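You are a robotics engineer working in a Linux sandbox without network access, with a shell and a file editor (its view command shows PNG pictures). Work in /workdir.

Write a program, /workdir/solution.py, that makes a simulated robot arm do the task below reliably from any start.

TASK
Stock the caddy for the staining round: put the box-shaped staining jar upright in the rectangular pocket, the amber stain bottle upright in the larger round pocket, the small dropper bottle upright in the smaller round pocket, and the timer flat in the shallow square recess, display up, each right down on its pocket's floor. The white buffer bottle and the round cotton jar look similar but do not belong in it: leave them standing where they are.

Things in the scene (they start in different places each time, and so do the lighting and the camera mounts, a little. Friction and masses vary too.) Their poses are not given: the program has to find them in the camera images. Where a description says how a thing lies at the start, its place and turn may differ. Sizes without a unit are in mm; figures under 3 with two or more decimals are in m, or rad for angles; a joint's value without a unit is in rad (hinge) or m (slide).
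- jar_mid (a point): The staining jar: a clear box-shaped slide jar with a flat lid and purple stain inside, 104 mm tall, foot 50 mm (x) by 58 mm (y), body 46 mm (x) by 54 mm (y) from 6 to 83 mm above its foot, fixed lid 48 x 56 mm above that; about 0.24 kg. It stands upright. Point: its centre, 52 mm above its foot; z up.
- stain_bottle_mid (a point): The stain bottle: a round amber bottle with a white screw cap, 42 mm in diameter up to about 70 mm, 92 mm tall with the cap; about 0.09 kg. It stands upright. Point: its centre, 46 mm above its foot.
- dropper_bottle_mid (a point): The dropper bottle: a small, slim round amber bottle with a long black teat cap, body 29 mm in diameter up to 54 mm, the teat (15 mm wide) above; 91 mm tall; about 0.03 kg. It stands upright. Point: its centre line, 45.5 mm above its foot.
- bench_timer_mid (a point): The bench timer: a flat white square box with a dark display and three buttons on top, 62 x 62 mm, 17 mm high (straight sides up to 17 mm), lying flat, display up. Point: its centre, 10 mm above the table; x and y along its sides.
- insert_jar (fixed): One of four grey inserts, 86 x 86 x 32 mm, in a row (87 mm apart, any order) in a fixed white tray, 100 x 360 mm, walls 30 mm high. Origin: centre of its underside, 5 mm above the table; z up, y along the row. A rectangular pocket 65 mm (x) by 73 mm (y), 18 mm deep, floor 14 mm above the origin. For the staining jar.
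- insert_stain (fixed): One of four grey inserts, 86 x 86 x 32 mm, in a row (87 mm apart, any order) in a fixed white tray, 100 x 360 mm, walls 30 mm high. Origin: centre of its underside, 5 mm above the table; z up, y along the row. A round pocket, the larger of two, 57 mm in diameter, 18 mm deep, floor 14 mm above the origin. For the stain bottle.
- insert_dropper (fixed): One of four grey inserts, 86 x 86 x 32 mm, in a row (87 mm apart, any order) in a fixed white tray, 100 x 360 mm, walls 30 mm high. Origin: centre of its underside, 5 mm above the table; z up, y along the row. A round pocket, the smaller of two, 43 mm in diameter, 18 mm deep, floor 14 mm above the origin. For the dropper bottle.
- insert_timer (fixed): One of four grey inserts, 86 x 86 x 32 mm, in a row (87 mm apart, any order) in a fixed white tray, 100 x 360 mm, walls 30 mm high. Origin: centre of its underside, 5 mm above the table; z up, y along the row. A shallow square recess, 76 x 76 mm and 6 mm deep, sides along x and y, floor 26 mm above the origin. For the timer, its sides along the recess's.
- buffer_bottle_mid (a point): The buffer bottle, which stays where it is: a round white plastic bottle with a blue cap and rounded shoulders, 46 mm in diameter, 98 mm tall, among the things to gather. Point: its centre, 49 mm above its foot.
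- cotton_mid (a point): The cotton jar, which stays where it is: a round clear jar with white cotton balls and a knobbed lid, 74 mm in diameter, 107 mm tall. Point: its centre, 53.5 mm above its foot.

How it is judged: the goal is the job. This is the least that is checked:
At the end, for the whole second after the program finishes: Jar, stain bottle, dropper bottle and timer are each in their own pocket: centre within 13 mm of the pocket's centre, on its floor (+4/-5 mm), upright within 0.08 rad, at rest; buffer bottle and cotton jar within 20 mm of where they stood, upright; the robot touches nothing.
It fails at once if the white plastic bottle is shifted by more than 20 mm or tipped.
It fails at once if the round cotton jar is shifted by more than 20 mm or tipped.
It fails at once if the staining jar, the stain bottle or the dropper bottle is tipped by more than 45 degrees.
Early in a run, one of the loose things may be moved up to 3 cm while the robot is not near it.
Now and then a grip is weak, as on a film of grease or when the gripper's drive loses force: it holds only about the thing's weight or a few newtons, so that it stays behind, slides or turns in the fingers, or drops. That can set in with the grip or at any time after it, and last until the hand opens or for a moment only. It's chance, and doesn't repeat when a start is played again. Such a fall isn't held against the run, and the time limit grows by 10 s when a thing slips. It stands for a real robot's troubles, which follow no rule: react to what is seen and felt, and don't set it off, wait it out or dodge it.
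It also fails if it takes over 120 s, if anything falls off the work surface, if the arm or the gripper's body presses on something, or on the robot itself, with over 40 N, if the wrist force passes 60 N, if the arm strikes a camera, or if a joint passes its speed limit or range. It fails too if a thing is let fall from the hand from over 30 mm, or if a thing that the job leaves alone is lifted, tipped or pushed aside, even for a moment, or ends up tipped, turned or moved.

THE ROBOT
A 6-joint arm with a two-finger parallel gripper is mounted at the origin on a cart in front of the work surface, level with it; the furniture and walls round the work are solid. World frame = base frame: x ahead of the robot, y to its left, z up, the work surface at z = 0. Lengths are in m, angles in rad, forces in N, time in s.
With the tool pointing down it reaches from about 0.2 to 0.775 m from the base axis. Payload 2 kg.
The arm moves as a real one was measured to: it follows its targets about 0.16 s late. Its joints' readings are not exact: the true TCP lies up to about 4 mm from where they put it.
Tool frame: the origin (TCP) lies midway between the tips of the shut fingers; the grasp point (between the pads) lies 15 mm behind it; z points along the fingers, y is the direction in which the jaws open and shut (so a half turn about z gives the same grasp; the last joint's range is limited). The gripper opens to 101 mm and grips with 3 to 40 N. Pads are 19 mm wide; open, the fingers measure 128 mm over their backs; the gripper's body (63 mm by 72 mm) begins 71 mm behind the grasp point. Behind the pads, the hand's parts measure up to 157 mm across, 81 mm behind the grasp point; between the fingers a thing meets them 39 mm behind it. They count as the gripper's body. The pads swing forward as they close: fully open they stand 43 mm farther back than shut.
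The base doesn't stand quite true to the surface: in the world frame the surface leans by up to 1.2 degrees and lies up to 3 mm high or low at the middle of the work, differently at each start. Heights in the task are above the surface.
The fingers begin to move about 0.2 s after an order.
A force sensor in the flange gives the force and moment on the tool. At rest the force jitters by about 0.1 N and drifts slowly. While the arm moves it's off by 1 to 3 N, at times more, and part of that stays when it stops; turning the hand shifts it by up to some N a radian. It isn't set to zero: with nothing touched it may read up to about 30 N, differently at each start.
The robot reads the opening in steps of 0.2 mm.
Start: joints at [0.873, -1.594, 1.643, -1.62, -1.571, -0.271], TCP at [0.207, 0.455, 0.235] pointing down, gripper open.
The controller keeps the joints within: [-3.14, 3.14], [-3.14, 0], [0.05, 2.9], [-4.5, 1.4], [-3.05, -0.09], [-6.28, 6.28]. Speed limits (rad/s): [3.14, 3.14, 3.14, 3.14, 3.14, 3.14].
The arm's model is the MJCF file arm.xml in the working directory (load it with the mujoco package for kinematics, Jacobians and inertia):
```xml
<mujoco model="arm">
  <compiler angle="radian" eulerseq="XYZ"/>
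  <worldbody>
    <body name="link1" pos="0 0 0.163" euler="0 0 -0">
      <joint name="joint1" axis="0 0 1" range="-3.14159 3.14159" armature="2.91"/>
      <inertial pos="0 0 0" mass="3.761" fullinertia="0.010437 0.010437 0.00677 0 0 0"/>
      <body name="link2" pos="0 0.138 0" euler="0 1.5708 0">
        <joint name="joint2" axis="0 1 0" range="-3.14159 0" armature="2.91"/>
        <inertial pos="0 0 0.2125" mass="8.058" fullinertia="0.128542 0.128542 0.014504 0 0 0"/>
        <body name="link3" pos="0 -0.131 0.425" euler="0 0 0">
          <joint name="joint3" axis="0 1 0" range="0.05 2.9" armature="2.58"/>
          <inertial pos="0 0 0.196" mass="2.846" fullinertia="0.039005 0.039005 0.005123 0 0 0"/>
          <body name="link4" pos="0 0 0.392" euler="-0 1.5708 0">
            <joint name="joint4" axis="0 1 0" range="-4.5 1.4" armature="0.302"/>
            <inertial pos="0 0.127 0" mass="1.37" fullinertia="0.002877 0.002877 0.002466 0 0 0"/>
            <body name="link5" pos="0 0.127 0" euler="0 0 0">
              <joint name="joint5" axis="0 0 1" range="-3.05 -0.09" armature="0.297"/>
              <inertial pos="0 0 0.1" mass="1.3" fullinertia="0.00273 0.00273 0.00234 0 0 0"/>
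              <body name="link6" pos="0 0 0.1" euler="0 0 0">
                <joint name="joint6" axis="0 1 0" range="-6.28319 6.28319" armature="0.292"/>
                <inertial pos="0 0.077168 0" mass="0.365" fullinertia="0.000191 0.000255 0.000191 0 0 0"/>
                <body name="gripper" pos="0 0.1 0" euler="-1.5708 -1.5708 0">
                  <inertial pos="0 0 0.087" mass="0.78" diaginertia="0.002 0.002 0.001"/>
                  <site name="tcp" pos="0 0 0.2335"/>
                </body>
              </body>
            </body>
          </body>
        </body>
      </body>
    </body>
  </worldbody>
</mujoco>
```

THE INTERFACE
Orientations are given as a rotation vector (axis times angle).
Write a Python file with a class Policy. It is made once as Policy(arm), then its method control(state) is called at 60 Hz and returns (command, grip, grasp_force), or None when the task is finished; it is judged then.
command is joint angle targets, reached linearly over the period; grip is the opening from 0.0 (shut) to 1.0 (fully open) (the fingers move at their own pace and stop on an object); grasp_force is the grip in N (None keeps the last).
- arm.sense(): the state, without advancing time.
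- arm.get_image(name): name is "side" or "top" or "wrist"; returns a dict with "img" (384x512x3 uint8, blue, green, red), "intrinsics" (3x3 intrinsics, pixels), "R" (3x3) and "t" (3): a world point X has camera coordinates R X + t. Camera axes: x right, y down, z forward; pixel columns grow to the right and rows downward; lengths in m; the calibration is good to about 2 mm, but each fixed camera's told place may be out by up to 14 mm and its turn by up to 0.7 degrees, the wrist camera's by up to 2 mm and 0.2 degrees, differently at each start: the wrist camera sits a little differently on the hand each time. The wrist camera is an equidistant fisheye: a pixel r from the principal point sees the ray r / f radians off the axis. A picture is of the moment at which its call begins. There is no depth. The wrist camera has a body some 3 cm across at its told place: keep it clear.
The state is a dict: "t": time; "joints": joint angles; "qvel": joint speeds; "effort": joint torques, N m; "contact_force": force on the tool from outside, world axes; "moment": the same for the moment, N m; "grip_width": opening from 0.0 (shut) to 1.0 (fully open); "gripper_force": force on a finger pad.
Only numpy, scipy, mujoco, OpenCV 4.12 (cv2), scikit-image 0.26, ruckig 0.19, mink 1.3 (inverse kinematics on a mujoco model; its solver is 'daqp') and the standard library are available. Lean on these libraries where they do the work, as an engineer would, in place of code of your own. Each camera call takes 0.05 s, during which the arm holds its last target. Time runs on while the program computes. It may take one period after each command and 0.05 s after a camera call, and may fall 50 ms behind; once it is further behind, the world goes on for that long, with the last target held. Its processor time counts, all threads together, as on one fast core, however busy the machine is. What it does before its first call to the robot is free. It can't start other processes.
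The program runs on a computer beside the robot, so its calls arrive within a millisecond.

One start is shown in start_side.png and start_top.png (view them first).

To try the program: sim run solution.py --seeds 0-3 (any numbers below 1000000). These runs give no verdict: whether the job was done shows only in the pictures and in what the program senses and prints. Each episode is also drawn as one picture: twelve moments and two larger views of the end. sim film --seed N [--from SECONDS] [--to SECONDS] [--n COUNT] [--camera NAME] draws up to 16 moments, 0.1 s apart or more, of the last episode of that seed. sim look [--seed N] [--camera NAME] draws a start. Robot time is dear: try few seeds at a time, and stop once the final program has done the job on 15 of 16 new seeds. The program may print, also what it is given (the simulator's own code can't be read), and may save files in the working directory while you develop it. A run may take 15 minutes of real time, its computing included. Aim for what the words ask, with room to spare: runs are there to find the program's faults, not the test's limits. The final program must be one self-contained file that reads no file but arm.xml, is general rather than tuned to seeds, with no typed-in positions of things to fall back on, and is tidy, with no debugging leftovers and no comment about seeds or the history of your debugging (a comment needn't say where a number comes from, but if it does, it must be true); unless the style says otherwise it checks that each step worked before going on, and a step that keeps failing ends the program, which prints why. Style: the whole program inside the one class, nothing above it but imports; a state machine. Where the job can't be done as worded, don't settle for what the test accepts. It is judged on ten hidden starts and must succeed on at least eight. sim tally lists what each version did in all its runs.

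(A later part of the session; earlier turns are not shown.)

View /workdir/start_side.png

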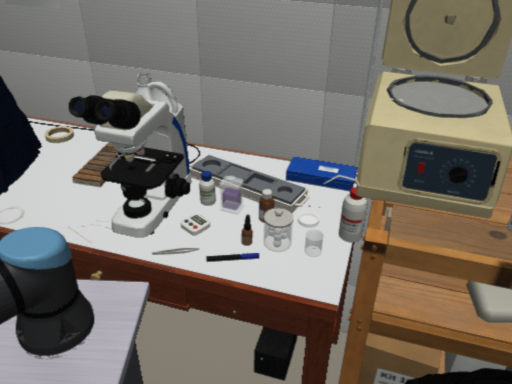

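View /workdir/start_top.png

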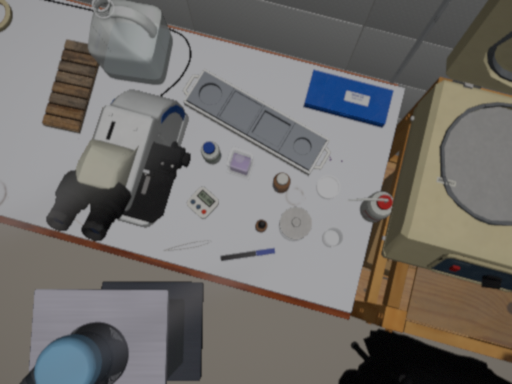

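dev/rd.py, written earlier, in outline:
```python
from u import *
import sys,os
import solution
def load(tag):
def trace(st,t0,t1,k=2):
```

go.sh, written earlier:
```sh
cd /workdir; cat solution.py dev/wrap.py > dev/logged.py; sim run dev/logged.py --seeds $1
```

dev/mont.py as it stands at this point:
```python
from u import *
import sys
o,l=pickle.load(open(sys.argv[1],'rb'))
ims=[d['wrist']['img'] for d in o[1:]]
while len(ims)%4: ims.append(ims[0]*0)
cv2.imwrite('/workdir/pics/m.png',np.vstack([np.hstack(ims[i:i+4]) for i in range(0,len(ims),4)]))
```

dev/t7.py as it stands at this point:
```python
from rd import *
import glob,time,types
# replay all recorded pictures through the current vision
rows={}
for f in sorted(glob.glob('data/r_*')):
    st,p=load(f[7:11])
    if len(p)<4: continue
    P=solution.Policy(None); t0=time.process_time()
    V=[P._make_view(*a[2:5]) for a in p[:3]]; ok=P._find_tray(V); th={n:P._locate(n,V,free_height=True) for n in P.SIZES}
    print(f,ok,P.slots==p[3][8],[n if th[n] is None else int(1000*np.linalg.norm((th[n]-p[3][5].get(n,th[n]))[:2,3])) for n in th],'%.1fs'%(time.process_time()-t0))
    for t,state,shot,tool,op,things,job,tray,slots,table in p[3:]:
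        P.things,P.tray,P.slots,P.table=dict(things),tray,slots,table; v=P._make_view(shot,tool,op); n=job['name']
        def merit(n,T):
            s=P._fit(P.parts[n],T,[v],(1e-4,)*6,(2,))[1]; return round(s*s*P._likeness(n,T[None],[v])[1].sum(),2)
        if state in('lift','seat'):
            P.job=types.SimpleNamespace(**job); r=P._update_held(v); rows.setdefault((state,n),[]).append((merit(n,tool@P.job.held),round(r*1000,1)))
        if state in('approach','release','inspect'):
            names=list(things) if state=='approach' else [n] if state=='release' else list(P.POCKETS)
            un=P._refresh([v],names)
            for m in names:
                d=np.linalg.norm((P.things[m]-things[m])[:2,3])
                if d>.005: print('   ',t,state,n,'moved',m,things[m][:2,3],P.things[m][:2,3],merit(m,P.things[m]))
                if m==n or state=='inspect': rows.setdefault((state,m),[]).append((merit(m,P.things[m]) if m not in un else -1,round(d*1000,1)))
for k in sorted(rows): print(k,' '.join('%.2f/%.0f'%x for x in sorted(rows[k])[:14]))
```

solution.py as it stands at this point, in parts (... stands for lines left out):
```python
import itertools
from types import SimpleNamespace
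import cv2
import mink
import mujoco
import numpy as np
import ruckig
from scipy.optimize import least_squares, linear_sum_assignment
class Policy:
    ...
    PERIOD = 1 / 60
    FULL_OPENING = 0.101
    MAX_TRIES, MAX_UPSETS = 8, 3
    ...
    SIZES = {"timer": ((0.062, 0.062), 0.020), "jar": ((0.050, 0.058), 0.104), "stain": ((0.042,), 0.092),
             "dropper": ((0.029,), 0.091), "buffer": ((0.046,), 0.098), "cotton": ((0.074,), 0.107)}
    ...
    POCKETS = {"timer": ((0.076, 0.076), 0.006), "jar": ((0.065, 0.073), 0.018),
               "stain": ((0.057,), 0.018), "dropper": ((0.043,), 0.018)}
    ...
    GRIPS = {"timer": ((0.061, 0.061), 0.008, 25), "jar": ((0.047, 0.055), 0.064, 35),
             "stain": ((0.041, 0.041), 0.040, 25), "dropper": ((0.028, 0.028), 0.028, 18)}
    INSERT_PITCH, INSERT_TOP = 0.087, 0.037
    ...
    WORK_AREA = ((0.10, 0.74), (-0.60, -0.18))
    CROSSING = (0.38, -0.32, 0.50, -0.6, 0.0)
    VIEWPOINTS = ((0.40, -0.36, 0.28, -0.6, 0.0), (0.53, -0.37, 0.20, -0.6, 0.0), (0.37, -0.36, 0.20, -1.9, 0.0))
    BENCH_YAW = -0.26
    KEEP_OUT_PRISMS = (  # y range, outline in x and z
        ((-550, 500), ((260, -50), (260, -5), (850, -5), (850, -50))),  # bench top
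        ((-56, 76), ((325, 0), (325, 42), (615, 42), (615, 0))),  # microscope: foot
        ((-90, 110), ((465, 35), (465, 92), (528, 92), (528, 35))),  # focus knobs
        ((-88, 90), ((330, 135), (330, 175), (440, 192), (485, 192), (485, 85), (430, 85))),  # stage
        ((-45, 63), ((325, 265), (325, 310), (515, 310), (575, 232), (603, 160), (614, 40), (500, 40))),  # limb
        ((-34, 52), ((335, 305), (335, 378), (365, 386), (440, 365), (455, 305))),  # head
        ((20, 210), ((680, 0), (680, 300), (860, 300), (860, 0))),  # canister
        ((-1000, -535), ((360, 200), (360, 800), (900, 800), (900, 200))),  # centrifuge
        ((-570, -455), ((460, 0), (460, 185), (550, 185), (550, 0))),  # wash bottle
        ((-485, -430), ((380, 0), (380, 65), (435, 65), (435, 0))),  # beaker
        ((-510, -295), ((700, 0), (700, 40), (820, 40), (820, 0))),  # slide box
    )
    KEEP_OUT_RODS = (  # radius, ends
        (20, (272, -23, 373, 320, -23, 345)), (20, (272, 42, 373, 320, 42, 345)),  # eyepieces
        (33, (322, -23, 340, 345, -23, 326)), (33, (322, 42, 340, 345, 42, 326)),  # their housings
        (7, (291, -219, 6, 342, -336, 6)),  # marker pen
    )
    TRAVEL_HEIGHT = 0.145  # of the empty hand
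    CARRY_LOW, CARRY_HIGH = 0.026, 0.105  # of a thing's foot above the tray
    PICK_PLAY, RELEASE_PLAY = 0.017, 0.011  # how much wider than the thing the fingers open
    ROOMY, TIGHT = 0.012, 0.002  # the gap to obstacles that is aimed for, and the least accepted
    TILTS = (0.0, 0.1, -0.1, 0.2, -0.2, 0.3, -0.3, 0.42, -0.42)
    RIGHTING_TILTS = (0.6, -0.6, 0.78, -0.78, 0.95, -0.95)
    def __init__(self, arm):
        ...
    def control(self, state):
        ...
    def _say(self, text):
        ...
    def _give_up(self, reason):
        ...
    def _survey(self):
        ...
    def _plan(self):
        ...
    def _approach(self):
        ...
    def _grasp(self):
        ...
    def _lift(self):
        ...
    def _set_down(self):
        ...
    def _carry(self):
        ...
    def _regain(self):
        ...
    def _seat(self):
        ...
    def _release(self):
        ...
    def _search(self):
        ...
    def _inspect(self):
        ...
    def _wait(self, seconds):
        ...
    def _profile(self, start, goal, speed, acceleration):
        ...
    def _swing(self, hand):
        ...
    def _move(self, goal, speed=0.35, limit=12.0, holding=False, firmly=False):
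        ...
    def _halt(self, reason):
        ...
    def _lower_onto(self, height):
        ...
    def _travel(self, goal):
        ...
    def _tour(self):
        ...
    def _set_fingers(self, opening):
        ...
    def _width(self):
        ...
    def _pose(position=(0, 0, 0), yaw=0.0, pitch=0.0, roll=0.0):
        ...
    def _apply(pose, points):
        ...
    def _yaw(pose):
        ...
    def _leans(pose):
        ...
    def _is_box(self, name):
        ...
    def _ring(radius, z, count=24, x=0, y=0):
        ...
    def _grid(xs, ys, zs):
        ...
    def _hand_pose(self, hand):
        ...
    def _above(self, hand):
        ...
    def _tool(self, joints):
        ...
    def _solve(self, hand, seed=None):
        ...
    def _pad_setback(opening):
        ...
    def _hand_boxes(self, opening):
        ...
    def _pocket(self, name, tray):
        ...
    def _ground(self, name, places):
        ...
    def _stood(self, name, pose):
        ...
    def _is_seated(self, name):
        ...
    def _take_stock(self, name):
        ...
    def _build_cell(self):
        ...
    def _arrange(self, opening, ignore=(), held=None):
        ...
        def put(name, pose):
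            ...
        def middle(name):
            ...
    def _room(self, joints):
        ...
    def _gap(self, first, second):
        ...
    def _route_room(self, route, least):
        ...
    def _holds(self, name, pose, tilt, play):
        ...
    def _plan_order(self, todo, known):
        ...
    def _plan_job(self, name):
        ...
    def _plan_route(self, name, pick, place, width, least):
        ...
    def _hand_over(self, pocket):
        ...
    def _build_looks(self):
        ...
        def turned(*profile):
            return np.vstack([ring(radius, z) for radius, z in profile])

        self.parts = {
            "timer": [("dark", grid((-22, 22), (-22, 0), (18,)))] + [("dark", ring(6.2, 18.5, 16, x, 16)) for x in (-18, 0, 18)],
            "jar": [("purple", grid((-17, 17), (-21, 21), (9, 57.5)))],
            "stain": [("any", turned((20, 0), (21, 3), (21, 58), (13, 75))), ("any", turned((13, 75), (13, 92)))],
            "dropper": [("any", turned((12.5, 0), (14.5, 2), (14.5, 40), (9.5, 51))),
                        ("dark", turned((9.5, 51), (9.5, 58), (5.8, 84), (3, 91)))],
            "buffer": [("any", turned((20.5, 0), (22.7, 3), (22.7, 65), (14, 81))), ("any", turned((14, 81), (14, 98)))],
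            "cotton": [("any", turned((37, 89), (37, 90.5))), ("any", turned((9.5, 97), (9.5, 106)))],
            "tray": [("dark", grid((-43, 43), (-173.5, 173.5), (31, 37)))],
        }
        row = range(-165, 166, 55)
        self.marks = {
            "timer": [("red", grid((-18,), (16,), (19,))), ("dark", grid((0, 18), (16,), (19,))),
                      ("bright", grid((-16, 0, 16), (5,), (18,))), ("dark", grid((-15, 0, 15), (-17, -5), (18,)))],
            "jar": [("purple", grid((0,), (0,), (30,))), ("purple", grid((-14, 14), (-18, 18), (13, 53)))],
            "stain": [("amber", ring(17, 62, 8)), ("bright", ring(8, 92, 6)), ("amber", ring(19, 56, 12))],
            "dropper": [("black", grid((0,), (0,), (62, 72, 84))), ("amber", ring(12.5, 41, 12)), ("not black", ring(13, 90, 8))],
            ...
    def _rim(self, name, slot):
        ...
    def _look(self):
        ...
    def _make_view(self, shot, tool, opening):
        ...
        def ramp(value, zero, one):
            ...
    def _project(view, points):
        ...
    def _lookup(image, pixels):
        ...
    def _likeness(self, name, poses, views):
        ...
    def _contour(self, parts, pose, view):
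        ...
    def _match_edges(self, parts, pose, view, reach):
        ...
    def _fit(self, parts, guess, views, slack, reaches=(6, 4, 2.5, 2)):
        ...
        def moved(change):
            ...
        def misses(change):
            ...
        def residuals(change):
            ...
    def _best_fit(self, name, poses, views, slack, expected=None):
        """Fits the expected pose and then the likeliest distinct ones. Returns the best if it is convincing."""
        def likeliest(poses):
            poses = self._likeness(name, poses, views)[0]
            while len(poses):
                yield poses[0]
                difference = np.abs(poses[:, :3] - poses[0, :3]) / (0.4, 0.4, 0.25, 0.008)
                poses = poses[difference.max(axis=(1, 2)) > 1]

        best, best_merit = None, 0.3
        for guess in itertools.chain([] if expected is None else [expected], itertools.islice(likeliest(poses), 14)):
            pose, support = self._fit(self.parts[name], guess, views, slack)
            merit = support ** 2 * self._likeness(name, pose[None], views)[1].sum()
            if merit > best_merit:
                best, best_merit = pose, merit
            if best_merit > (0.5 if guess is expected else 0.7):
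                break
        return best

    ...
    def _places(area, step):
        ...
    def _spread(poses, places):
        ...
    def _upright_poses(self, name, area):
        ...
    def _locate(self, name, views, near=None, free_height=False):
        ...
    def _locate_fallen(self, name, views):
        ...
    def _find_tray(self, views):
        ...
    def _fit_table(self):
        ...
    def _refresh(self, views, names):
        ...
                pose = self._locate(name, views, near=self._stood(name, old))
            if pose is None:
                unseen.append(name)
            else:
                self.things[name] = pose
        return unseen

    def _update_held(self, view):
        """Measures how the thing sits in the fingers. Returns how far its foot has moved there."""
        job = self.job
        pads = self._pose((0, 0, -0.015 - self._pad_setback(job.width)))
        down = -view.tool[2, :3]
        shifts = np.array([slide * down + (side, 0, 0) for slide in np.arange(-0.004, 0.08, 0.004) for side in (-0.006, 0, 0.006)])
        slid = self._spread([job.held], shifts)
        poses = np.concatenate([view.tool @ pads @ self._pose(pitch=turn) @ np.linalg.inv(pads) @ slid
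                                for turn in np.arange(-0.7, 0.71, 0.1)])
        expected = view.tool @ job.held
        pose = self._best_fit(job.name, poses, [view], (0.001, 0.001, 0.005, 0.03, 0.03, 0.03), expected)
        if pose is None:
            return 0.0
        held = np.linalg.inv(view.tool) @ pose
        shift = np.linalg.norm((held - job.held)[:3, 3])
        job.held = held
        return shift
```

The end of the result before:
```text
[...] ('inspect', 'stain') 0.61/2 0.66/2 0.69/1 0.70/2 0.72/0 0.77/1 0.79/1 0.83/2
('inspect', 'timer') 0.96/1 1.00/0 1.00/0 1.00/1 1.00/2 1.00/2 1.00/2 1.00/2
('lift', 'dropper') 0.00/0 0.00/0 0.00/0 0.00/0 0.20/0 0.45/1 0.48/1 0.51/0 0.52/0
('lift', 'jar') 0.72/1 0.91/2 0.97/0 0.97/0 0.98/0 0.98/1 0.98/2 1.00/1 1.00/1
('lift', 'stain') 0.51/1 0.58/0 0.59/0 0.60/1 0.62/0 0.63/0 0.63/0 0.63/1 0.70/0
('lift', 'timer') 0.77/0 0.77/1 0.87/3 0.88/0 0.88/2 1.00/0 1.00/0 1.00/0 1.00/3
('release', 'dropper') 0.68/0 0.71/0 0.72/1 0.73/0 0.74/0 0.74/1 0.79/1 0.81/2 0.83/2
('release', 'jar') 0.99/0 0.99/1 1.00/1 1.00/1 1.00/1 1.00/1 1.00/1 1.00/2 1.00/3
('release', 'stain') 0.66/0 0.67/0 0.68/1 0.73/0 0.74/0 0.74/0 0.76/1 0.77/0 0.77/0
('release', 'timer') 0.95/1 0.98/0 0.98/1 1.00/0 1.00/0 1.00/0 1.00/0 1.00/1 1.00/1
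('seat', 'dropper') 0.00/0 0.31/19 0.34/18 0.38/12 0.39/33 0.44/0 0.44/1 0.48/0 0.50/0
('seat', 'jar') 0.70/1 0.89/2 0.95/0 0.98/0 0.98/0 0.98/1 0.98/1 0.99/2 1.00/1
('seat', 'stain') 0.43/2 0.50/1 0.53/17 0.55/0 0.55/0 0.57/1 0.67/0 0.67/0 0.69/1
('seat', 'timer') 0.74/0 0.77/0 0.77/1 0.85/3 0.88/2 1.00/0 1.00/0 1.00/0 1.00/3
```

```bash
cd /workdir/dev; cat > t8.py <<'E'
from rd import *
import glob,types
ims=[]
for f in sorted(glob.glob('data/r_*')):
    st,p=load(f[7:11]); P=solution.Policy(None)
    for t,state,shot,tool,op,things,job,tray,slots,table in p[3:]:
        n=job['name']
        if state=='seat' and n in('dropper','stain'):
            v=P._make_view(shot,tool,op); T,s=P._fit(P.parts[n],tool@job['held'],[v],(0.001, 0.001, 0.005, 0.03, 0.03, 0.03))
            mk=P.marks[n]; sh=[]
            for m in mk: P.marks[n]=[m]; sh.append(P._likeness(n,T[None],[v])[1].sum())
            P.marks[n]=mk
            k=3; im=cv2.resize(shot['img'],None,fx=k,fy=k,interpolation=cv2.INTER_CUBIC); im=np.uint8(255*(im/255)**.7)
            cs,_=cv2.findContours(v.seen,cv2.RETR_LIST,cv2.CHAIN_APPROX_SIMPLE); cv2.drawContours(im,[np.int32(c*k) for c in cs],-1,(0,255,255),1)
            pts,nr,fd,w=P._match_edges(P.parts[n],T,v,2); at=P._project(v,P._apply(T,pts))
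            for a,b,ww in zip(at,fd,w): cv2.circle(im,np.int32((a+.5)*k),2,(0,255,0) if ww>.1 and np.linalg.norm(a-b)<1.5 else (0,0,255),-1)
            im=im[440:960,600:880].copy(); cv2.putText(im,'%.2f '%s+str(np.round(sh,2)),(2,15),0,.5,(255,0,0),2); ims.append(im)
cv2.imwrite('pics/m.png',np.vstack([np.hstack(ims[i:i+6]) for i in (0,6,12)]))
E
python t8.py
```

View /workdir/pics/m.png

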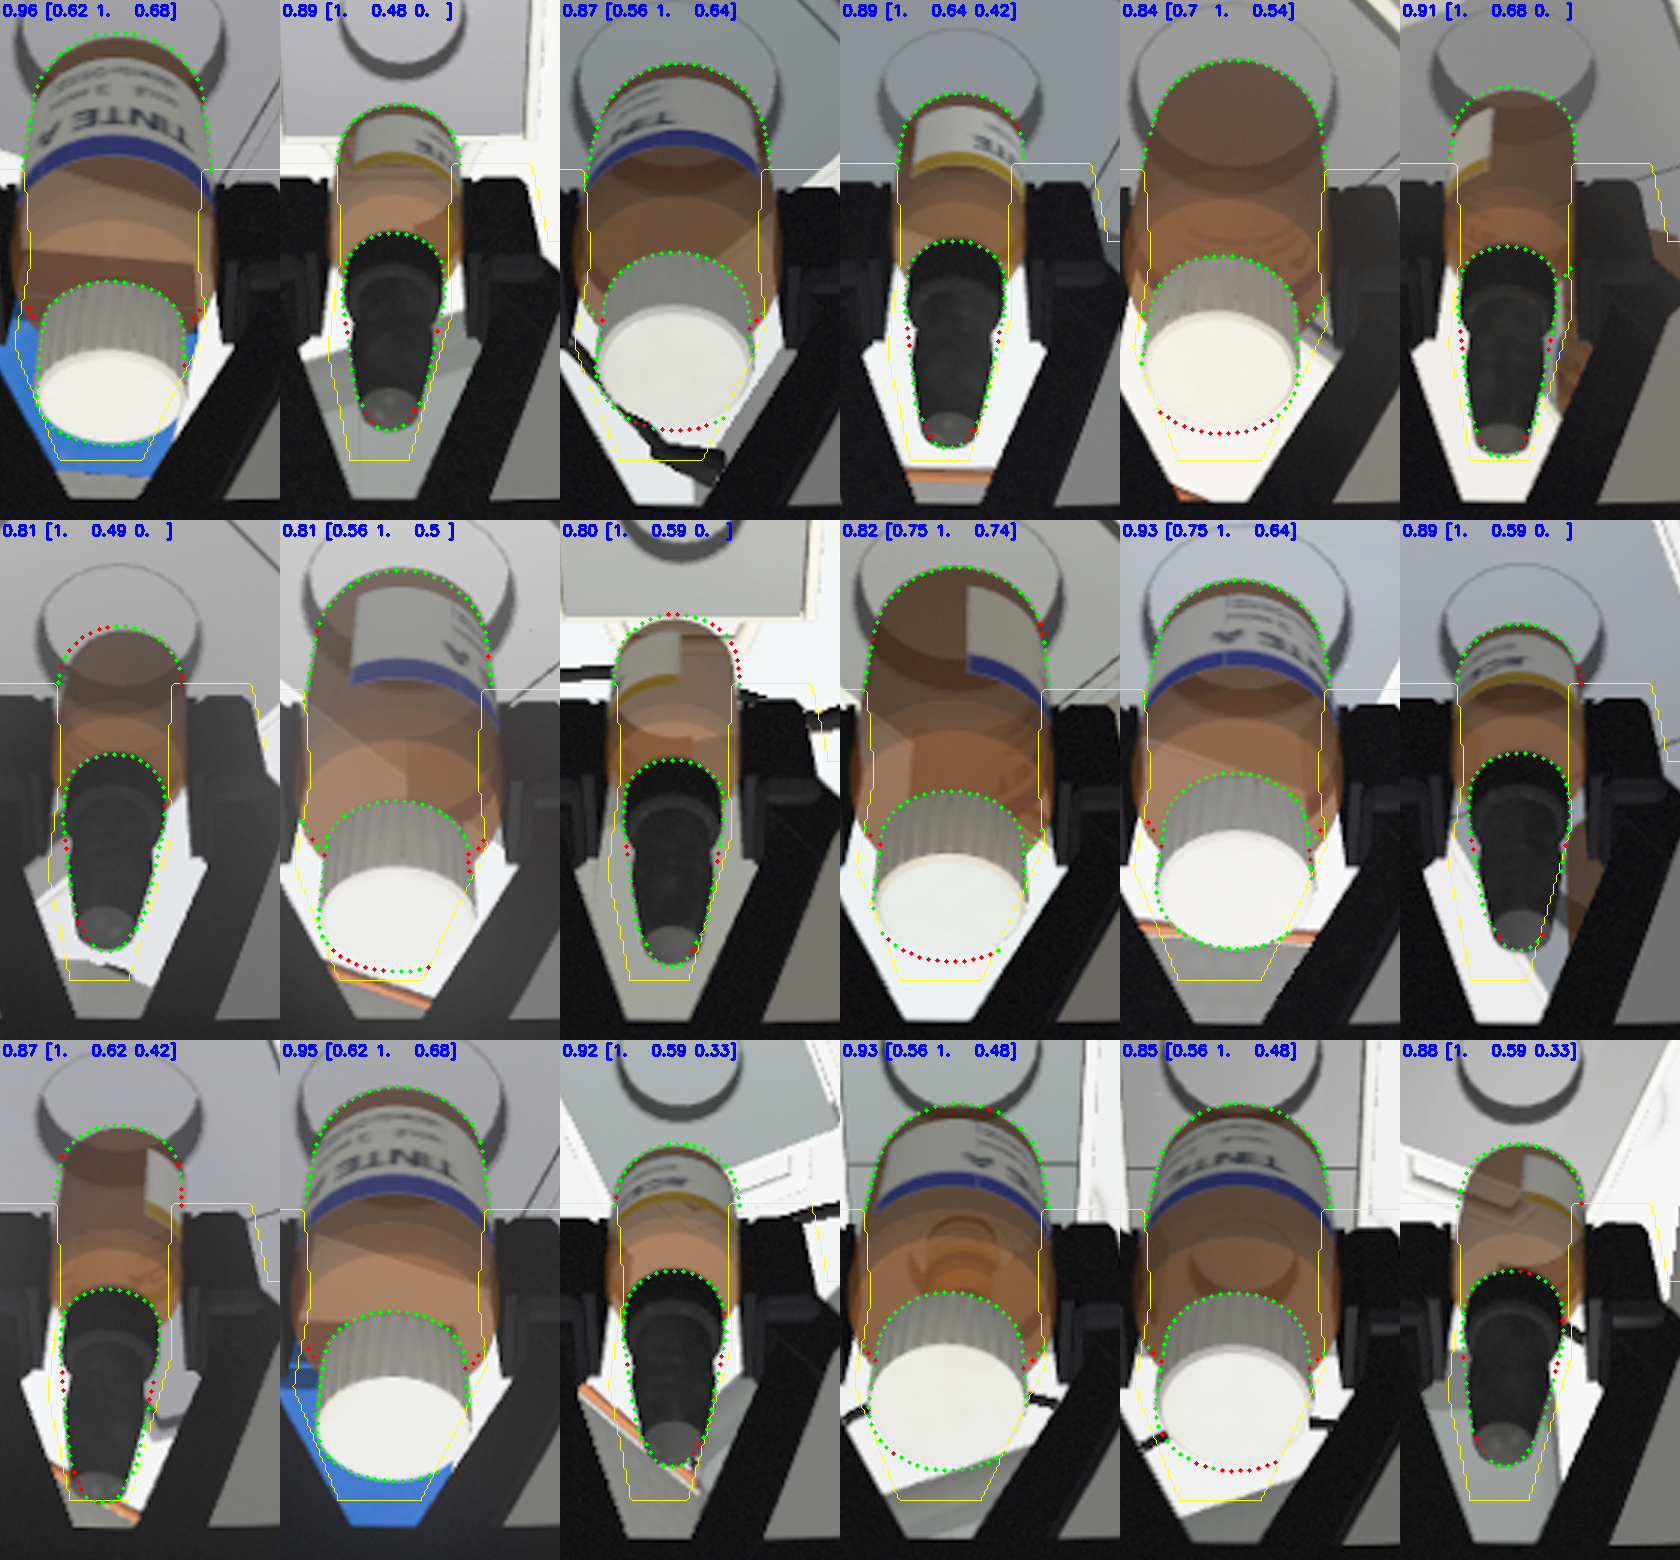

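```bash
cd /workdir; cat > dev/ed.py <<'E'
s=open('/workdir/solution.py').read()
def between(a,b,new):
    global s
    i=s.index(a); j=s.index(b,i); s=s[:i]+new+s[j:]
def rep(a,b):
    global s
    assert s.count(a)==1,(a,s.count(a)); s=s.replace(a,b)
def save(): open('/workdir/solution.py','w').write(s)
E
cd dev; python - <<'E'
from ed import *
rep(''', ("amber", ring(12.5, 41, 12)), ("not black", ring(13, 90, 8))],''',''', ("amber", ring(12.5, 41, 12)), ("not black", ring(12, 10, 8))],''')
rep("(5.8, 84), (3, 91)","(5.8, 85), (3.8, 90.5)")
rep('''            merit = support ** 2 * self._likeness(name, pose[None], views)[1].sum()
''','''            merit = support * min(1.0, self._likeness(name, pose[None], views)[1].sum() / 0.65)
''')
rep("best, best_merit = None, 0.3","best, best_merit = None, 0.6")
rep("(0.5 if guess is expected else 0.7)","(0.78 if guess is expected else 0.88)")
save()
E
sed -i 's/return round(s\*s\*P._likeness(n,T\[None\],\[v\])\[1\].sum(),2)/return round(s*min(1,P._likeness(n,T[None],[v])[1].sum()\/.65),2)/' t7.py
cat > t9.py <<'E'
from rd import *
import glob,types,time
g=np.random.default_rng(0); R={}
for f in sorted(glob.glob('data/r_*')):
    st,p=load(f[7:11]); P=solution.Policy(None)
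    for t,state,shot,tool,op,things,job,tray,slots,table in p[3:]:
        n=job['name']
        if state in('seat','lift'):
            v=P._make_view(shot,tool,op); P.job=types.SimpleNamespace(**job); P._update_held(v); true=P.job.held
            for k in range(2):
                sl=g.uniform(0,.006 if n=='timer' else .025); a=g.uniform(-.35,.35)*k
                pads=P._pose((0,0,-.015-P._pad_setback(job['width'])))
                h=pads@P._pose(pitch=a)@np.linalg.inv(pads)@true; h[:3,3]+=sl*tool[2,:3]
                P.job.held=h; t0=time.process_time(); P._update_held(v)
                R.setdefault((n,k),[]).append((-1 if P.job.held is h else np.linalg.norm((P.job.held-true)[:3,3])*1000,np.arccos(min(1,P.job.held[:3,2]@true[:3,2])),time.process_time()-t0))
for k in sorted(R): print(k,' '.join('%.0f/%.2f'%x[:2] for x in sorted(R[k])),max(x[2] for x in R[k]))
E
export OMP_NUM_THREADS=1; python t9.py > t9.out & python t7.py; wait; cat t9.out
```

```text
data/r_1364.pkl True True [0, 0, 0, 0, 0, 0] 1.1s
    8.9083 approach jar moved jar [ 0.4471 -0.3307] [ 0.427  -0.3306] 1.0
    20.4833 approach stain moved jar [ 0.5809 -0.3459] [ 0.5366 -0.337 ] 0.61
data/r_1d2d.pkl True True [0, 0, 0, 0, 0, 0] 1.3s
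    8.8667 approach stain moved stain [ 0.4152 -0.4235] [ 0.4274 -0.4098] 0.97
data/r_22d8.pkl True True [0, 0, 0, 0, 0, 0] 1.3s
    8.9833 approach jar moved jar [ 0.4277 -0.3271] [ 0.4192 -0.347 ] 1.0
    39.8 approach timer moved dropper [ 0.5477 -0.4019] [ 0.5417 -0.4023] 0.75
data/r_376d.pkl True True [0, 0, 'stain', 'dropper', 0, 0] 1.6s
data/r_4c90.pkl True True [0, 0, 0, 0, 0, 0] 1.6s
data/r_6c1b.pkl True True [0, 0, 0, 0, 0, 0] 1.0s
    9.35 approach timer moved jar [ 0.334  -0.3461] [ 0.3159 -0.3559] 1.0
data/r_7c87.pkl True True [0, 0, 0, 0, 0, 0] 1.1s
    18.8833 approach stain moved jar [ 0.3923 -0.2571] [ 0.3831 -0.2413] 1.0
    30.1417 approach timer moved jar [ 0.3839 -0.2122] [ 0.3837 -0.2408] 1.0
    31.575 approach timer moved jar [ 0.3841 -0.2121] [ 0.3837 -0.2408] 1.0
    33.0417 approach timer moved jar [ 0.3841 -0.2122] [ 0.3837 -0.2408] 1.0
data/r_b21f.pkl True True [0, 0, 0, 0, 0, 0] 1.7s
    8.9083 approach timer moved stain [ 0.3152 -0.3372] [ 0.3315 -0.3497] 0.99
data/r_b869.pkl True True [0, 0, 0, 0, 0, 0] 1.4s
    9.6 approach timer moved timer [ 0.4007 -0.4181] [ 0.4233 -0.4101] 1.0
data/r_ec18.pkl True True [0, 0, 0, 'dropper', 0, 0] 1.3s
('approach', 'dropper') 0.79/1 0.87/2 0.91/0 0.91/1 0.92/1 0.93/2 0.94/1 0.97/1 0.98/0
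('approach', 'jar') 1.00/0 1.00/0 1.00/0 1.00/0 1.00/1 1.00/1 1.00/2 1.00/2 1.00/3 1.00/20 1.00/22
('approach', 'stain') 0.94/2 0.96/0 0.97/2 0.97/18 0.98/0 0.98/2 0.99/0 0.99/0 0.99/1 0.99/1 1.00/1
('approach', 'timer') 1.00/0 1.00/0 1.00/0 1.00/0 1.00/0 1.00/0 1.00/0 1.00/0 1.00/0 1.00/0 1.00/0 1.00/0 1.00/0 1.00/1
('inspect', 'dropper') 0.91/1 0.94/1 0.96/2 0.98/0 0.98/0 0.98/1 0.98/3 1.00/2
('inspect', 'jar') 1.00/0 1.00/0 1.00/1 1.00/1 1.00/1 1.00/2 1.00/2 1.00/3
('inspect', 'stain') 0.87/2 0.91/2 0.94/0 0.96/1 0.96/2 0.99/1 0.99/1 1.00/2
('inspect', 'timer') 1.00/0 1.00/0 1.00/1 1.00/1 1.00/2 1.00/2 1.00/2 1.00/2
('lift', 'dropper') 0.72/1 0.79/0 0.83/1 0.86/1 0.92/0 0.93/0 0.93/1 0.95/0 0.96/0
('lift', 'jar') 0.85/1 0.95/2 0.99/0 0.99/0 0.99/0 1.00/1 1.00/1 1.00/1 1.00/2
('lift', 'stain') 0.83/0 0.87/1 0.91/0 0.91/0 0.92/1 0.93/0 0.94/0 0.94/1 0.95/0
('lift', 'timer') 0.88/0 0.88/1 0.93/3 0.94/0 0.94/2 1.00/0 1.00/0 1.00/0 1.00/3
('release', 'dropper') 0.91/0 0.94/2 0.95/0 0.95/0 0.97/0 0.97/1 0.97/1 0.98/0 0.98/0
('release', 'jar') 1.00/0 1.00/1 1.00/1 1.00/1 1.00/1 1.00/1 1.00/1 1.00/2 1.00/3
('release', 'stain') 0.94/0 0.94/0 0.94/1 0.96/0 0.97/0 0.98/0 0.98/0 0.98/1 0.99/0
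('release', 'timer') 1.00/0 1.00/0 1.00/0 1.00/0 1.00/0 1.00/1 1.00/1 1.00/1 1.00/1
('seat', 'dropper') 0.82/0 0.83/1 0.89/0 0.91/0 0.91/0 0.92/0 0.92/1 0.94/1 0.96/0
('seat', 'jar') 0.84/1 0.94/2 0.98/0 0.99/0 0.99/0 0.99/1 1.00/1 1.00/1 1.00/2
('seat', 'stain') 0.82/0 0.82/2 0.84/1 0.84/1 0.88/0 0.93/1 0.94/1 0.95/0 0.95/0
('seat', 'timer') 0.86/0 0.88/0 0.89/1 0.93/3 0.94/2 1.00/0 1.00/0 1.00/0 1.00/3
('dropper', 0) -1/0.00 -1/0.00 -1/0.00 0/0.00 0/0.01 1/0.00 1/0.01 1/0.02 2/0.02 2/0.01 2/0.09 2/0.02 3/0.02 3/0.02 6/0.19 10/0.01 17/0.03 20/0.41 0.1538134600000003
('dropper', 1) -1/0.05 -1/0.23 -1/0.23 -1/0.25 1/0.12 3/0.05 3/0.06 3/0.06 4/0.09 9/0.20 10/0.18 10/0.16 12/0.30 13/0.29 16/0.32 18/0.30 19/0.43 51/1.01 0.15694742999999978
('jar', 0) 0/0.01 1/0.01 1/0.01 1/0.01 1/0.01 2/0.02 2/0.09 2/0.08 3/0.09 3/0.02 4/0.10 6/0.11 6/0.10 6/0.10 7/0.11 10/0.22 46/0.40 49/0.39 0.1388029900000003
('jar', 1) 1/0.01 1/0.03 3/0.05 3/0.02 3/0.01 3/0.09 3/0.04 4/0.10 5/0.08 5/0.11 5/0.09 6/0.14 6/0.14 7/0.17 10/0.22 15/0.34 45/0.52 56/0.55 0.1289337400000008
('stain', 0) -1/0.00 0/0.00 0/0.00 1/0.01 1/0.00 1/0.00 1/0.01 2/0.00 2/0.01 2/0.01 2/0.01 7/0.03 9/0.02 12/0.12 18/0.20 18/0.20 23/0.50 23/0.30 0.15888510999999994
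('stain', 1) -1/0.29 -1/0.35 1/0.00 1/0.01 1/0.00 2/0.03 3/0.03 6/0.08 7/0.02 9/0.02 9/0.10 9/0.11 9/0.03 13/0.14 18/0.23 19/0.22 21/0.20 24/0.34 0.15804990999999902
('timer', 0) 0/0.00 0/0.00 0/0.00 0/0.01 0/0.00 0/0.00 0/0.00 0/0.00 0/0.00 0/0.00 0/0.00 0/0.00 0/0.01 0/0.00 0/0.01 0/0.01 0/0.01 0/0.00 0.013595199999999252
('timer', 1) 1/0.02 2/0.02 2/0.02 2/0.05 2/0.06 2/0.07 3/0.05 3/0.04 3/0.02 4/0.03 5/0.01 6/0.03 6/0.02 8/0.06 9/0.07 9/0.14 15/0.08 17/0.16 0.1751944200000004
```

```bash
cd /workdir/dev; python - <<'E'
import ed
from ed import *
rep('("not black", ring(12, 10, 8))','("not black", ring(13, 90, 8))')
i=ed.s.index("    def _update_held")
ed.s=ed.s[:i]+'''    def _update_held(self, view):
        """Measures how the thing sits in the fingers. Returns how far its foot has moved there.

        It can have slid down and turned about the pads; a turn is believed only if it fits clearly better."""
        def agreement(pose):
            points, normals, found, weight = self._match_edges(parts, pose, view, 3)
            miss = ((self._project(view, self._apply(pose, points)) - found) * normals).sum(axis=1)
            return np.sum(weight * np.exp(-(miss / 2) ** 2)) / (len(miss) + 10)

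        job, parts = self.job, self.parts[self.job.name]
        pads = view.tool @ self._pose((0, 0, -0.012 - self._pad_setback(job.width)))
        slides = np.arange(-0.003, self.SIZES[job.name][1] - self.GRIPS[job.name][1], 0.003)
        slid = self._spread([view.tool @ job.held], np.outer(slides, (0, 0, -1)))
        best, best_support = None, 0.6
        for turns, handicap in (([0.0], 0.0), (np.arange(-0.6, 0.61, 0.06), 0.08)):
            poses = np.concatenate([pads @ self._pose(pitch=turn) @ np.linalg.inv(pads) @ slid for turn in turns])
            for guess in sorted(poses, key=agreement)[-3:]:
                pose, support = self._fit(parts, guess, [view], (0.001, 0.001, 0.002, 0.008, 0.008, 0.02), (4, 2.5, 2))
                if support - handicap > best_support:
                    best, best_support = pose, support - handicap
            if best_support > 0.88:
                break
        if best is None:
            return 0.0
        before, job.held = job.held, np.linalg.inv(view.tool) @ best
        return np.linalg.norm((job.held - before)[:3, 3])
'''
save()
E
export OMP_NUM_THREADS=1; python t9.py > t9.out & python t7.py | grep -v "^('[air]"; wait; cat t9.out
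```

```text
data/r_1364.pkl True True [0, 0, 0, 0, 0, 0] 1.2s
    8.9083 approach jar moved jar [ 0.4471 -0.3307] [ 0.427  -0.3306] 1.0
    20.4833 approach stain moved jar [ 0.5809 -0.3459] [ 0.5366 -0.337 ] 0.61
data/r_1d2d.pkl True True [0, 0, 0, 0, 0, 0] 1.4s
    8.8667 approach stain moved stain [ 0.4152 -0.4235] [ 0.4274 -0.4098] 0.97
data/r_22d8.pkl True True [0, 0, 0, 0, 0, 0] 1.4s
    8.9833 approach jar moved jar [ 0.4277 -0.3271] [ 0.4192 -0.347 ] 1.0
    39.8 approach timer moved dropper [ 0.5477 -0.4019] [ 0.5417 -0.4023] 0.75
data/r_376d.pkl True True [0, 0, 'stain', 0, 0, 0] 1.4s
data/r_4c90.pkl True True [0, 0, 0, 0, 0, 0] 1.5s
data/r_6c1b.pkl True True [0, 0, 0, 0, 0, 0] 1.1s
    9.35 approach timer moved jar [ 0.334  -0.3461] [ 0.3159 -0.3559] 1.0
data/r_7c87.pkl True True [0, 0, 0, 0, 0, 0] 1.1s
    18.8833 approach stain moved jar [ 0.3923 -0.2571] [ 0.3831 -0.2413] 1.0
    30.1417 approach timer moved jar [ 0.3839 -0.2122] [ 0.3837 -0.2408] 1.0
    31.575 approach timer moved jar [ 0.3841 -0.2121] [ 0.3837 -0.2408] 1.0
    33.0417 approach timer moved jar [ 0.3841 -0.2122] [ 0.3837 -0.2408] 1.0
data/r_b21f.pkl True True [0, 0, 0, 0, 0, 0] 1.6s
    8.9083 approach timer moved stain [ 0.3152 -0.3372] [ 0.3315 -0.3497] 0.99
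data/r_b869.pkl True True [0, 0, 0, 0, 0, 0] 1.4s
    9.6 approach timer moved timer [ 0.4007 -0.4181] [ 0.4233 -0.4101] 1.0
data/r_ec18.pkl True True [0, 0, 0, 0, 0, 0] 1.4s
('lift', 'dropper') 0.00/0 0.00/1 0.00/1 0.00/2 0.00/2 0.71/2 0.78/2 0.78/2 0.96/0
('lift', 'jar') 0.71/3 0.93/3 0.99/0 0.99/1 0.99/1 0.99/1 1.00/1 1.00/1 1.00/1
('lift', 'stain') 0.84/0 0.87/2 0.92/0 0.92/0 0.93/0 0.94/1 0.94/1 0.94/1 0.98/2
('lift', 'timer') 0.89/0 0.89/1 0.89/1 0.93/2 0.97/2 0.99/1 0.99/1 1.00/0 1.00/3
('seat', 'dropper') 0.00/0 0.00/0 0.00/1 0.00/1 0.00/1 0.00/2 0.67/2 0.73/2 0.90/1
('seat', 'jar') 0.71/3 0.92/3 0.99/1 1.00/0 1.00/1 1.00/1 1.00/1 1.00/1 1.00/2
('seat', 'stain') 0.74/1 0.86/1 0.90/0 0.92/0 0.93/1 0.93/2 0.94/2 0.95/0 0.96/2
('seat', 'timer') 0.89/1 0.91/1 0.93/0 0.96/2 0.97/2 1.00/1 1.00/1 1.00/1 1.00/3
('dropper', 0) 0/0.00 0/0.00 0/0.00 0/0.00 0/0.00 0/0.00 1/0.00 1/0.00 1/0.00 1/0.00 1/0.00 1/0.00 1/0.00 1/0.00 1/0.00 2/0.00 2/0.00 2/0.00 0.3167242399999992
('dropper', 1) 0/0.01 0/0.00 1/0.00 1/0.01 1/0.03 1/0.02 1/0.01 2/0.04 2/0.03 2/0.03 2/0.01 2/0.05 2/0.06 2/0.06 3/0.05 3/0.02 4/0.05 7/0.06 0.3157705599999998
('jar', 0) 0/0.00 0/0.00 0/0.00 0/0.00 0/0.00 0/0.00 0/0.00 0/0.00 1/0.00 1/0.00 1/0.00 1/0.00 1/0.00 1/0.00 1/0.00 2/0.00 2/0.00 2/0.00 0.021808039999999806
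('jar', 1) 0/0.00 1/0.00 1/0.01 1/0.01 1/0.00 1/0.01 1/0.02 1/0.02 1/0.00 2/0.01 2/0.01 2/0.02 2/0.02 3/0.01 3/0.03 4/0.01 4/0.06 4/0.00 0.13932889999999887
('stain', 0) 0/0.00 0/0.00 0/0.00 0/0.00 0/0.00 0/0.00 0/0.00 0/0.00 1/0.00 1/0.00 1/0.00 1/0.00 1/0.00 1/0.00 2/0.00 2/0.00 3/0.00 16/0.00 0.2901554399999995
('stain', 1) 0/0.01 1/0.00 1/0.03 1/0.01 1/0.01 1/0.03 2/0.02 2/0.01 2/0.04 3/0.02 3/0.01 5/0.00 9/0.17 10/0.05 10/0.09 12/0.08 24/0.35 27/0.23 0.29779513999999807
('timer', 0) 0/0.00 0/0.00 0/0.00 0/0.00 0/0.00 0/0.00 0/0.00 0/0.00 0/0.00 1/0.00 1/0.00 1/0.00 1/0.00 1/0.00 1/0.00 1/0.00 1/0.00 2/0.00 0.02948562000000088
('timer', 1) 0/0.00 0/0.00 1/0.01 1/0.03 1/0.04 1/0.01 2/0.08 2/0.07 2/0.01 2/0.04 2/0.06 2/0.04 2/0.03 3/0.04 3/0.02 3/0.03 3/0.03 3/0.04 0.15223685999999947
```

```bash
cd /workdir/dev; python - <<'E'
from ed import *
rep('''("any", turned((13, 75), (13, 92)))],''','''("any", turned((13, 75), (13, 92))),
                      ("any", ring(12.7, 92))],''')
rep('''            if merit > best_merit:
''','''            if merit > best_merit and (expected is None or guess is expected or merit > 0.8):
''')
between("        slid = self._spread([view.tool","            for guess in sorted",'''        expected = view.tool @ job.held
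        slid = self._spread([expected], np.outer(slides, (0, 0, -1)))
        turned = np.concatenate([pads @ self._pose(pitch=turn) @ np.linalg.inv(pads) @ slid
                                 for turn in np.arange(-0.6, 0.61, 0.06)])
        best, best_support = None, 0.6
        for poses, handicap in (([expected], 0.0), (slid, 0.02), (turned, 0.08)):
''')
rep("a turn is believed only if it fits clearly better","either is believed only if it fits better")
save()
E
export OMP_NUM_THREADS=1; python t9.py | grep -v timer; bash go.sh 4-5 | grep -v drawn;  bash go.sh 10-17 | grep -v drawn
```

```text
('dropper', 0) 0/0.00 0/0.00 0/0.00 0/0.00 0/0.00 0/0.00 1/0.00 1/0.00 1/0.00 1/0.00 1/0.00 1/0.00 1/0.00 1/0.00 2/0.00 2/0.00 2/0.00 2/0.00 0.32207490999999955
('dropper', 1) 0/0.01 0/0.01 0/0.00 1/0.00 1/0.01 1/0.03 1/0.02 1/0.01 2/0.04 2/0.03 2/0.03 2/0.05 2/0.06 2/0.06 3/0.05 3/0.04 4/0.05 7/0.06 0.3234460800000001
('jar', 0) 0/0.00 0/0.00 0/0.00 0/0.00 0/0.00 0/0.00 1/0.00 1/0.00 1/0.00 1/0.00 1/0.00 1/0.00 1/0.00 1/0.00 1/0.00 1/0.00 1/0.00 2/0.00 0.14323547000000048
('jar', 1) 0/0.00 0/0.00 1/0.02 1/0.00 1/0.01 1/0.00 1/0.02 2/0.01 2/0.01 2/0.00 2/0.02 2/0.02 3/0.01 3/0.01 3/0.03 3/0.01 4/0.00 5/0.05 0.14430498900000188
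('stain', 0) 0/0.00 0/0.00 0/0.00 0/0.00 1/0.00 1/0.00 1/0.00 1/0.00 1/0.00 1/0.00 1/0.00 2/0.00 2/0.00 2/0.00 2/0.00 4/0.06 14/0.06 15/0.00 0.39666569000000007
('stain', 1) 0/0.01 1/0.00 1/0.01 1/0.01 1/0.02 1/0.01 1/0.02 2/0.02 2/0.01 2/0.04 3/0.05 3/0.02 4/0.00 5/0.01 9/0.17 9/0.21 9/0.19 10/0.15 0.40493985000000166
seed 4: ran (55.98 s, 4.28 s of it while the program computed)
  peaks (forces smoothed over 0.04 s; joint_speed as a share of its limit): {'wrist_N': 8.38, 'joint_speed': 0.68}
  printed:
    tag 6558
       7.8 s  plan: timer next, with 10 mm of room
       9.1 s  approach: moved: jar
       9.2 s  plan: dropper next, with 12 mm of room
      20.8 s  release: the dropper is in its pocket off [ 0.6  0.5 -0.3] lean 0.01 [contact -0.6]
      20.9 s  plan: timer next, with 10 mm of room
      33.0 s  release: the timer is in its pocket off [ 0.5 -0.8 -0.6] lean 0.01 [contact 0.3]
      33.1 s  plan: stain next, with 12 mm of room
      42.2 s  release: the stain is in its pocket off [-1.1 -0.5  0.3] lean 0.01 [contact 0.5]
      42.3 s  plan: jar next, with 10 mm of room
      52.9 s  release: the jar is in its pocket off [ 0.2  1.9 -0. ] lean 0.01 [contact 1.0]
      54.6 s  inspect: the caddy is stocked
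seed 5: ran (52.88 s, 3.09 s of it while the program computed)
  peaks (forces smoothed over 0.04 s; joint_speed as a share of its limit): {'wrist_N': 7.42, 'joint_speed': 0.67}
  printed:
    tag 7e8b
       8.3 s  plan: timer next, with 11 mm of room
       9.4 s  approach: moved: stain
       9.5 s  plan: timer next, with 11 mm of room
      17.8 s  release: the timer is in its pocket off [ 0.5  0.2 -0.3] lean 0.01 [contact 3.3]
      17.9 s  plan: jar next, with 12 mm of room
      27.5 s  release: the jar is in its pocket off [ 1.3 -0.3 -0.5] lean 0.01 [contact 1.2]
      27.6 s  plan: stain next, with 12 mm of room
      38.3 s  release: the stain is in its pocket off [-3.2  0.5 -0.1] lean 0.01 [contact -1.1]
      38.3 s  plan: dropper next, with 12 mm of room
            held lift [-2.6  0.3 -0. ] [ 0.003 -0.059 -0.   ]
      49.2 s  release: the dropper is in its pocket off [-4.4  0.4  0.2] lean 0.01 [contact -0.9]
      51.5 s  inspect: the caddy is stocked
2 run
seed 10: ran (65.03 s, 3.12 s of it while the program computed)
  peaks (forces smoothed over 0.04 s; joint_speed as a share of its limit): {'wrist_N': 15.92, 'joint_speed': 0.62}
  printed:
    tag 1154
       8.1 s  plan: timer next, with 8 mm of room
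       9.9 s  approach: moved: timer
      10.0 s  plan: timer next, with 11 mm of room
      23.6 s  release: the timer is in its pocket off [ 0.8 -2.7 -0. ] lean 0.00 [contact -0.3]
      23.6 s  plan: stain next, with 12 mm of room
      32.9 s  release: the stain is in its pocket off [-0.2 -3.3  0. ] lean 0.00 [contact -1.0]
      32.9 s  plan: dropper next, with 11 mm of room
            pad force sag at 37.37 lift
      37.4 s  lift: dropper: weak grip
            held set_down [-2.2 -0.8  0.9] [-0.001 -0.06  -0.   ]
      41.0 s  release: the dropper is not in its pocket off [-264.3 -166.5  -17.7] lean 0.00 [contact 1.0]
      41.0 s  plan: dropper next, with 11 mm of room
            pad force sag at 44.77 lift
            held lift [-2.4 -0.8 -0.2] [-0.001 -0.059  0.   ]
      52.0 s  release: the dropper is in its pocket off [ 2.4 -1.9 -0.1] lean 0.00 [None -6.0]
      52.1 s  plan: jar next, with 12 mm of room
      62.0 s  release: the jar is in its pocket off [ 2.  -1.2 -0.1] lean 0.00 [contact -0.3]
      63.7 s  inspect: the caddy is stocked
seed 11: ran (59.23 s, 3.68 s of it while the program computed)
  peaks (forces smoothed over 0.04 s; joint_speed as a share of its limit): {'wrist_N': 9.29, 'joint_speed': 0.76}
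  printed:
    tag 0971
       8.3 s  plan: timer next, with 12 mm of room
      19.3 s  release: the timer is in its pocket off [ 0.8  4.1 -0.3] lean 0.00 [contact 1.8]
      19.4 s  plan: jar next, with 12 mm of room
      29.1 s  release: the jar is in its pocket off [-0.4  3.6 -0.2] lean 0.00 [contact 1.9]
      29.2 s  plan: dropper next, with 12 mm of room
            pad force sag at 33.21 lift
      33.2 s  lift: dropper: weak grip
            held set_down [-2.4  0.5  2.5] [ 0.004 -0.058 -0.   ]
      35.5 s  release: the dropper is not in its pocket off [-149.6  103.2  -20. ] lean 0.00 [contact 1.9]
      35.6 s  plan: dropper next, with 12 mm of room
            held lift [-0.1  0.6  2.5] [ 0.005  0.001 -0.   ]
      46.2 s  release: the dropper is in its pocket off [-0.5  1.4 -0.1] lean 0.00 [contact -2.2]
      46.3 s  plan: stain next, with 12 mm of room
      55.9 s  release: the stain is in its pocket off [-0.1  1.7 -0.2] lean 0.00 [contact 1.9]
      57.9 s  inspect: the caddy is stocked
seed 12: ran (52.89 s, 3.21 s of it while the program computed)
  peaks (forces smoothed over 0.04 s; joint_speed as a share of its limit): {'wrist_N': 9.07, 'joint_speed': 0.58}
  printed:
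    tag 7310
       8.4 s  plan: timer next, with 11 mm of room
       9.7 s  approach: moved: stain
       9.8 s  plan: timer next, with 11 mm of room
      20.0 s  release: the timer is in its pocket off [-0.4 -1.2 -0.3] lean 0.00 [contact -0.3]
      20.1 s  plan: stain next, with 12 mm of room
      29.7 s  release: the stain is in its pocket off [-4.9 -0.9  0.3] lean 0.00 [contact 0.1]
      29.7 s  plan: jar next, with 12 mm of room
      38.8 s  release: the jar is in its pocket off [-0.9 -0.3 -0.6] lean 0.00 [contact 0.1]
      38.9 s  plan: dropper next, with 12 mm of room
            held: unseen lift
      49.3 s  release: the dropper is in its pocket off [-2.9 -2.2 -0. ] lean 0.00 [contact -2.0]
      51.5 s  inspect: the caddy is stocked
seed 13: ran (55.62 s, 4.85 s of it while the program computed)
  peaks (forces smoothed over 0.04 s; joint_speed as a share of its limit): {'wrist_N': 9.24, 'joint_speed': 0.68}
  printed:
    tag 3358
       8.5 s  plan: dropper next, with 12 mm of room
      20.3 s  release: the dropper is in its pocket off [-0.6  1.  -0.2] lean 0.00 [contact -3.2]
      20.4 s  plan: stain next, with 12 mm of room
      22.4 s  approach: moved: timer
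      22.5 s  plan: jar next, with 12 mm of room
      32.2 s  release: the jar is in its pocket off [-1.7  0.9 -0.3] lean 0.00 [contact 1.0]
      32.3 s  plan: timer next, with 7 mm of room
      41.6 s  release: the timer is in its pocket off [-1.   0.6 -0.3] lean 0.00 [contact 1.2]
      41.7 s  plan: stain next, with 12 mm of room
      52.8 s  release: the stain is in its pocket off [-0.6  0.2 -0.1] lean 0.00 [contact 1.1]
      54.3 s  inspect: the caddy is stocked
seed 14: ran (60.44 s, 2.91 s of it while the program computed)
  peaks (forces smoothed over 0.04 s; joint_speed as a share of its limit): {'wrist_N': 7.45, 'joint_speed': 0.66}
  printed:
    tag 6245
       7.9 s  plan: timer next, with 12 mm of room
      10.6 s  approach: moved: timer
      10.6 s  plan: timer next, with 12 mm of room
            pad force sag at 13.68 lift
      13.7 s  lift: timer: weak grip
      15.8 s  release: the timer is not in its pocket off [-153.6  -76.4  -33.7] lean 0.01 []
      15.9 s  plan: timer next, with 12 mm of room
      24.9 s  release: the timer is in its pocket off [ 0.6  0.6 -0.2] lean 0.01 [contact 0.6]
      25.0 s  plan: jar next, with 12 mm of room
      34.8 s  release: the jar is in its pocket off [ 0.4  0.3 -0.3] lean 0.01 [contact 1.4]
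      34.9 s  plan: dropper next, with 12 mm of room
      45.4 s  release: the dropper is in its pocket off [-1.8  0.4  0. ] lean 0.01 [contact -1.9]
      45.4 s  plan: stain next, with 12 mm of room
      57.4 s  release: the stain is in its pocket off [-0.1  0.1 -0.6] lean 0.01 [contact -0.1]
      59.1 s  inspect: the caddy is stocked
seed 15: ran (61.31 s, 5.09 s of it while the program computed)
  peaks (forces smoothed over 0.04 s; joint_speed as a share of its limit): {'wrist_N': 9.48, 'joint_speed': 0.63}
  printed:
    tag 2589
      14.0 s  plan: timer next, with 9 mm of room
      26.1 s  release: the timer is in its pocket off [-2.2 -3.3 -0.1] lean 0.01 [contact -0.3]
      26.2 s  plan: jar next, with 11 mm of room
      36.4 s  release: the jar is in its pocket off [-1.5 -4.4 -0.2] lean 0.01 [contact -0.4]
      36.4 s  plan: stain next, with 12 mm of room
      47.3 s  release: the stain is in its pocket off [ 2.4 -1.2  0.1] lean 0.01 [contact 0.7]
      47.4 s  plan: dropper next, with 12 mm of room
            held: unseen lift
            held: unseen seat
      58.4 s  release: the dropper is in its pocket off [ 3.9 -1.   0. ] lean 0.01 [contact -0.2]
      60.0 s  inspect: the caddy is stocked
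seed 16: ran (59.79 s, 4.11 s of it while the program computed)
  peaks (forces smoothed over 0.04 s; joint_speed as a share of its limit): {'wrist_N': 9.63, 'joint_speed': 0.62}
  printed:
    tag dacc
      13.8 s  plan: stain next, with 11 mm of room
      23.3 s  release: the stain is in its pocket off [ 0.4 -0.1 -0. ] lean 0.01 [contact 0.3]
      23.4 s  plan: jar next, with 12 mm of room
      34.4 s  release: the jar is in its pocket off [ 0.8  0.7 -0.1] lean 0.01 [contact 1.4]
      34.4 s  plan: timer next, with 8 mm of room
      45.3 s  release: the timer is in its pocket off [ 1.6 -0.9 -0.1] lean 0.01 [contact 1.1]
      45.4 s  plan: dropper next, with 12 mm of room
      56.0 s  release: the dropper is in its pocket off [-0.3  1.4 -0.1] lean 0.01 [contact -1.0]
      58.4 s  inspect: the caddy is stocked
seed 17: ran (58.75 s, 3.48 s of it while the program computed)
  peaks (forces smoothed over 0.04 s; joint_speed as a share of its limit): {'wrist_N': 6.9, 'joint_speed': 0.65}
  printed:
    tag d50b
       8.1 s  plan: timer next, with 10 mm of room
      10.7 s  approach: moved: dropper
      10.8 s  plan: dropper next, with 12 mm of room
            held lift [-2.5 -0.1  0.2] [ 0.002 -0.059 -0.   ]
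      22.8 s  release: the dropper is in its pocket off [-4.6 -0.6 -0.1] lean 0.01 [contact 1.3]
      22.8 s  plan: timer next, with 10 mm of room
      35.7 s  release: the timer is in its pocket off [-1.  -1.1 -0.4] lean 0.01 [contact 1.3]
      35.8 s  plan: stain next, with 12 mm of room
      46.1 s  release: the stain is in its pocket off [-3.8 -0.8  0. ] lean 0.01 [contact -1.1]
      46.2 s  plan: jar next, with 11 mm of room
      55.7 s  release: the jar is in its pocket off [-1.5 -1.7 -0.3] lean 0.01 [contact 0.2]
      57.4 s  inspect: the caddy is stocked
8 run
```

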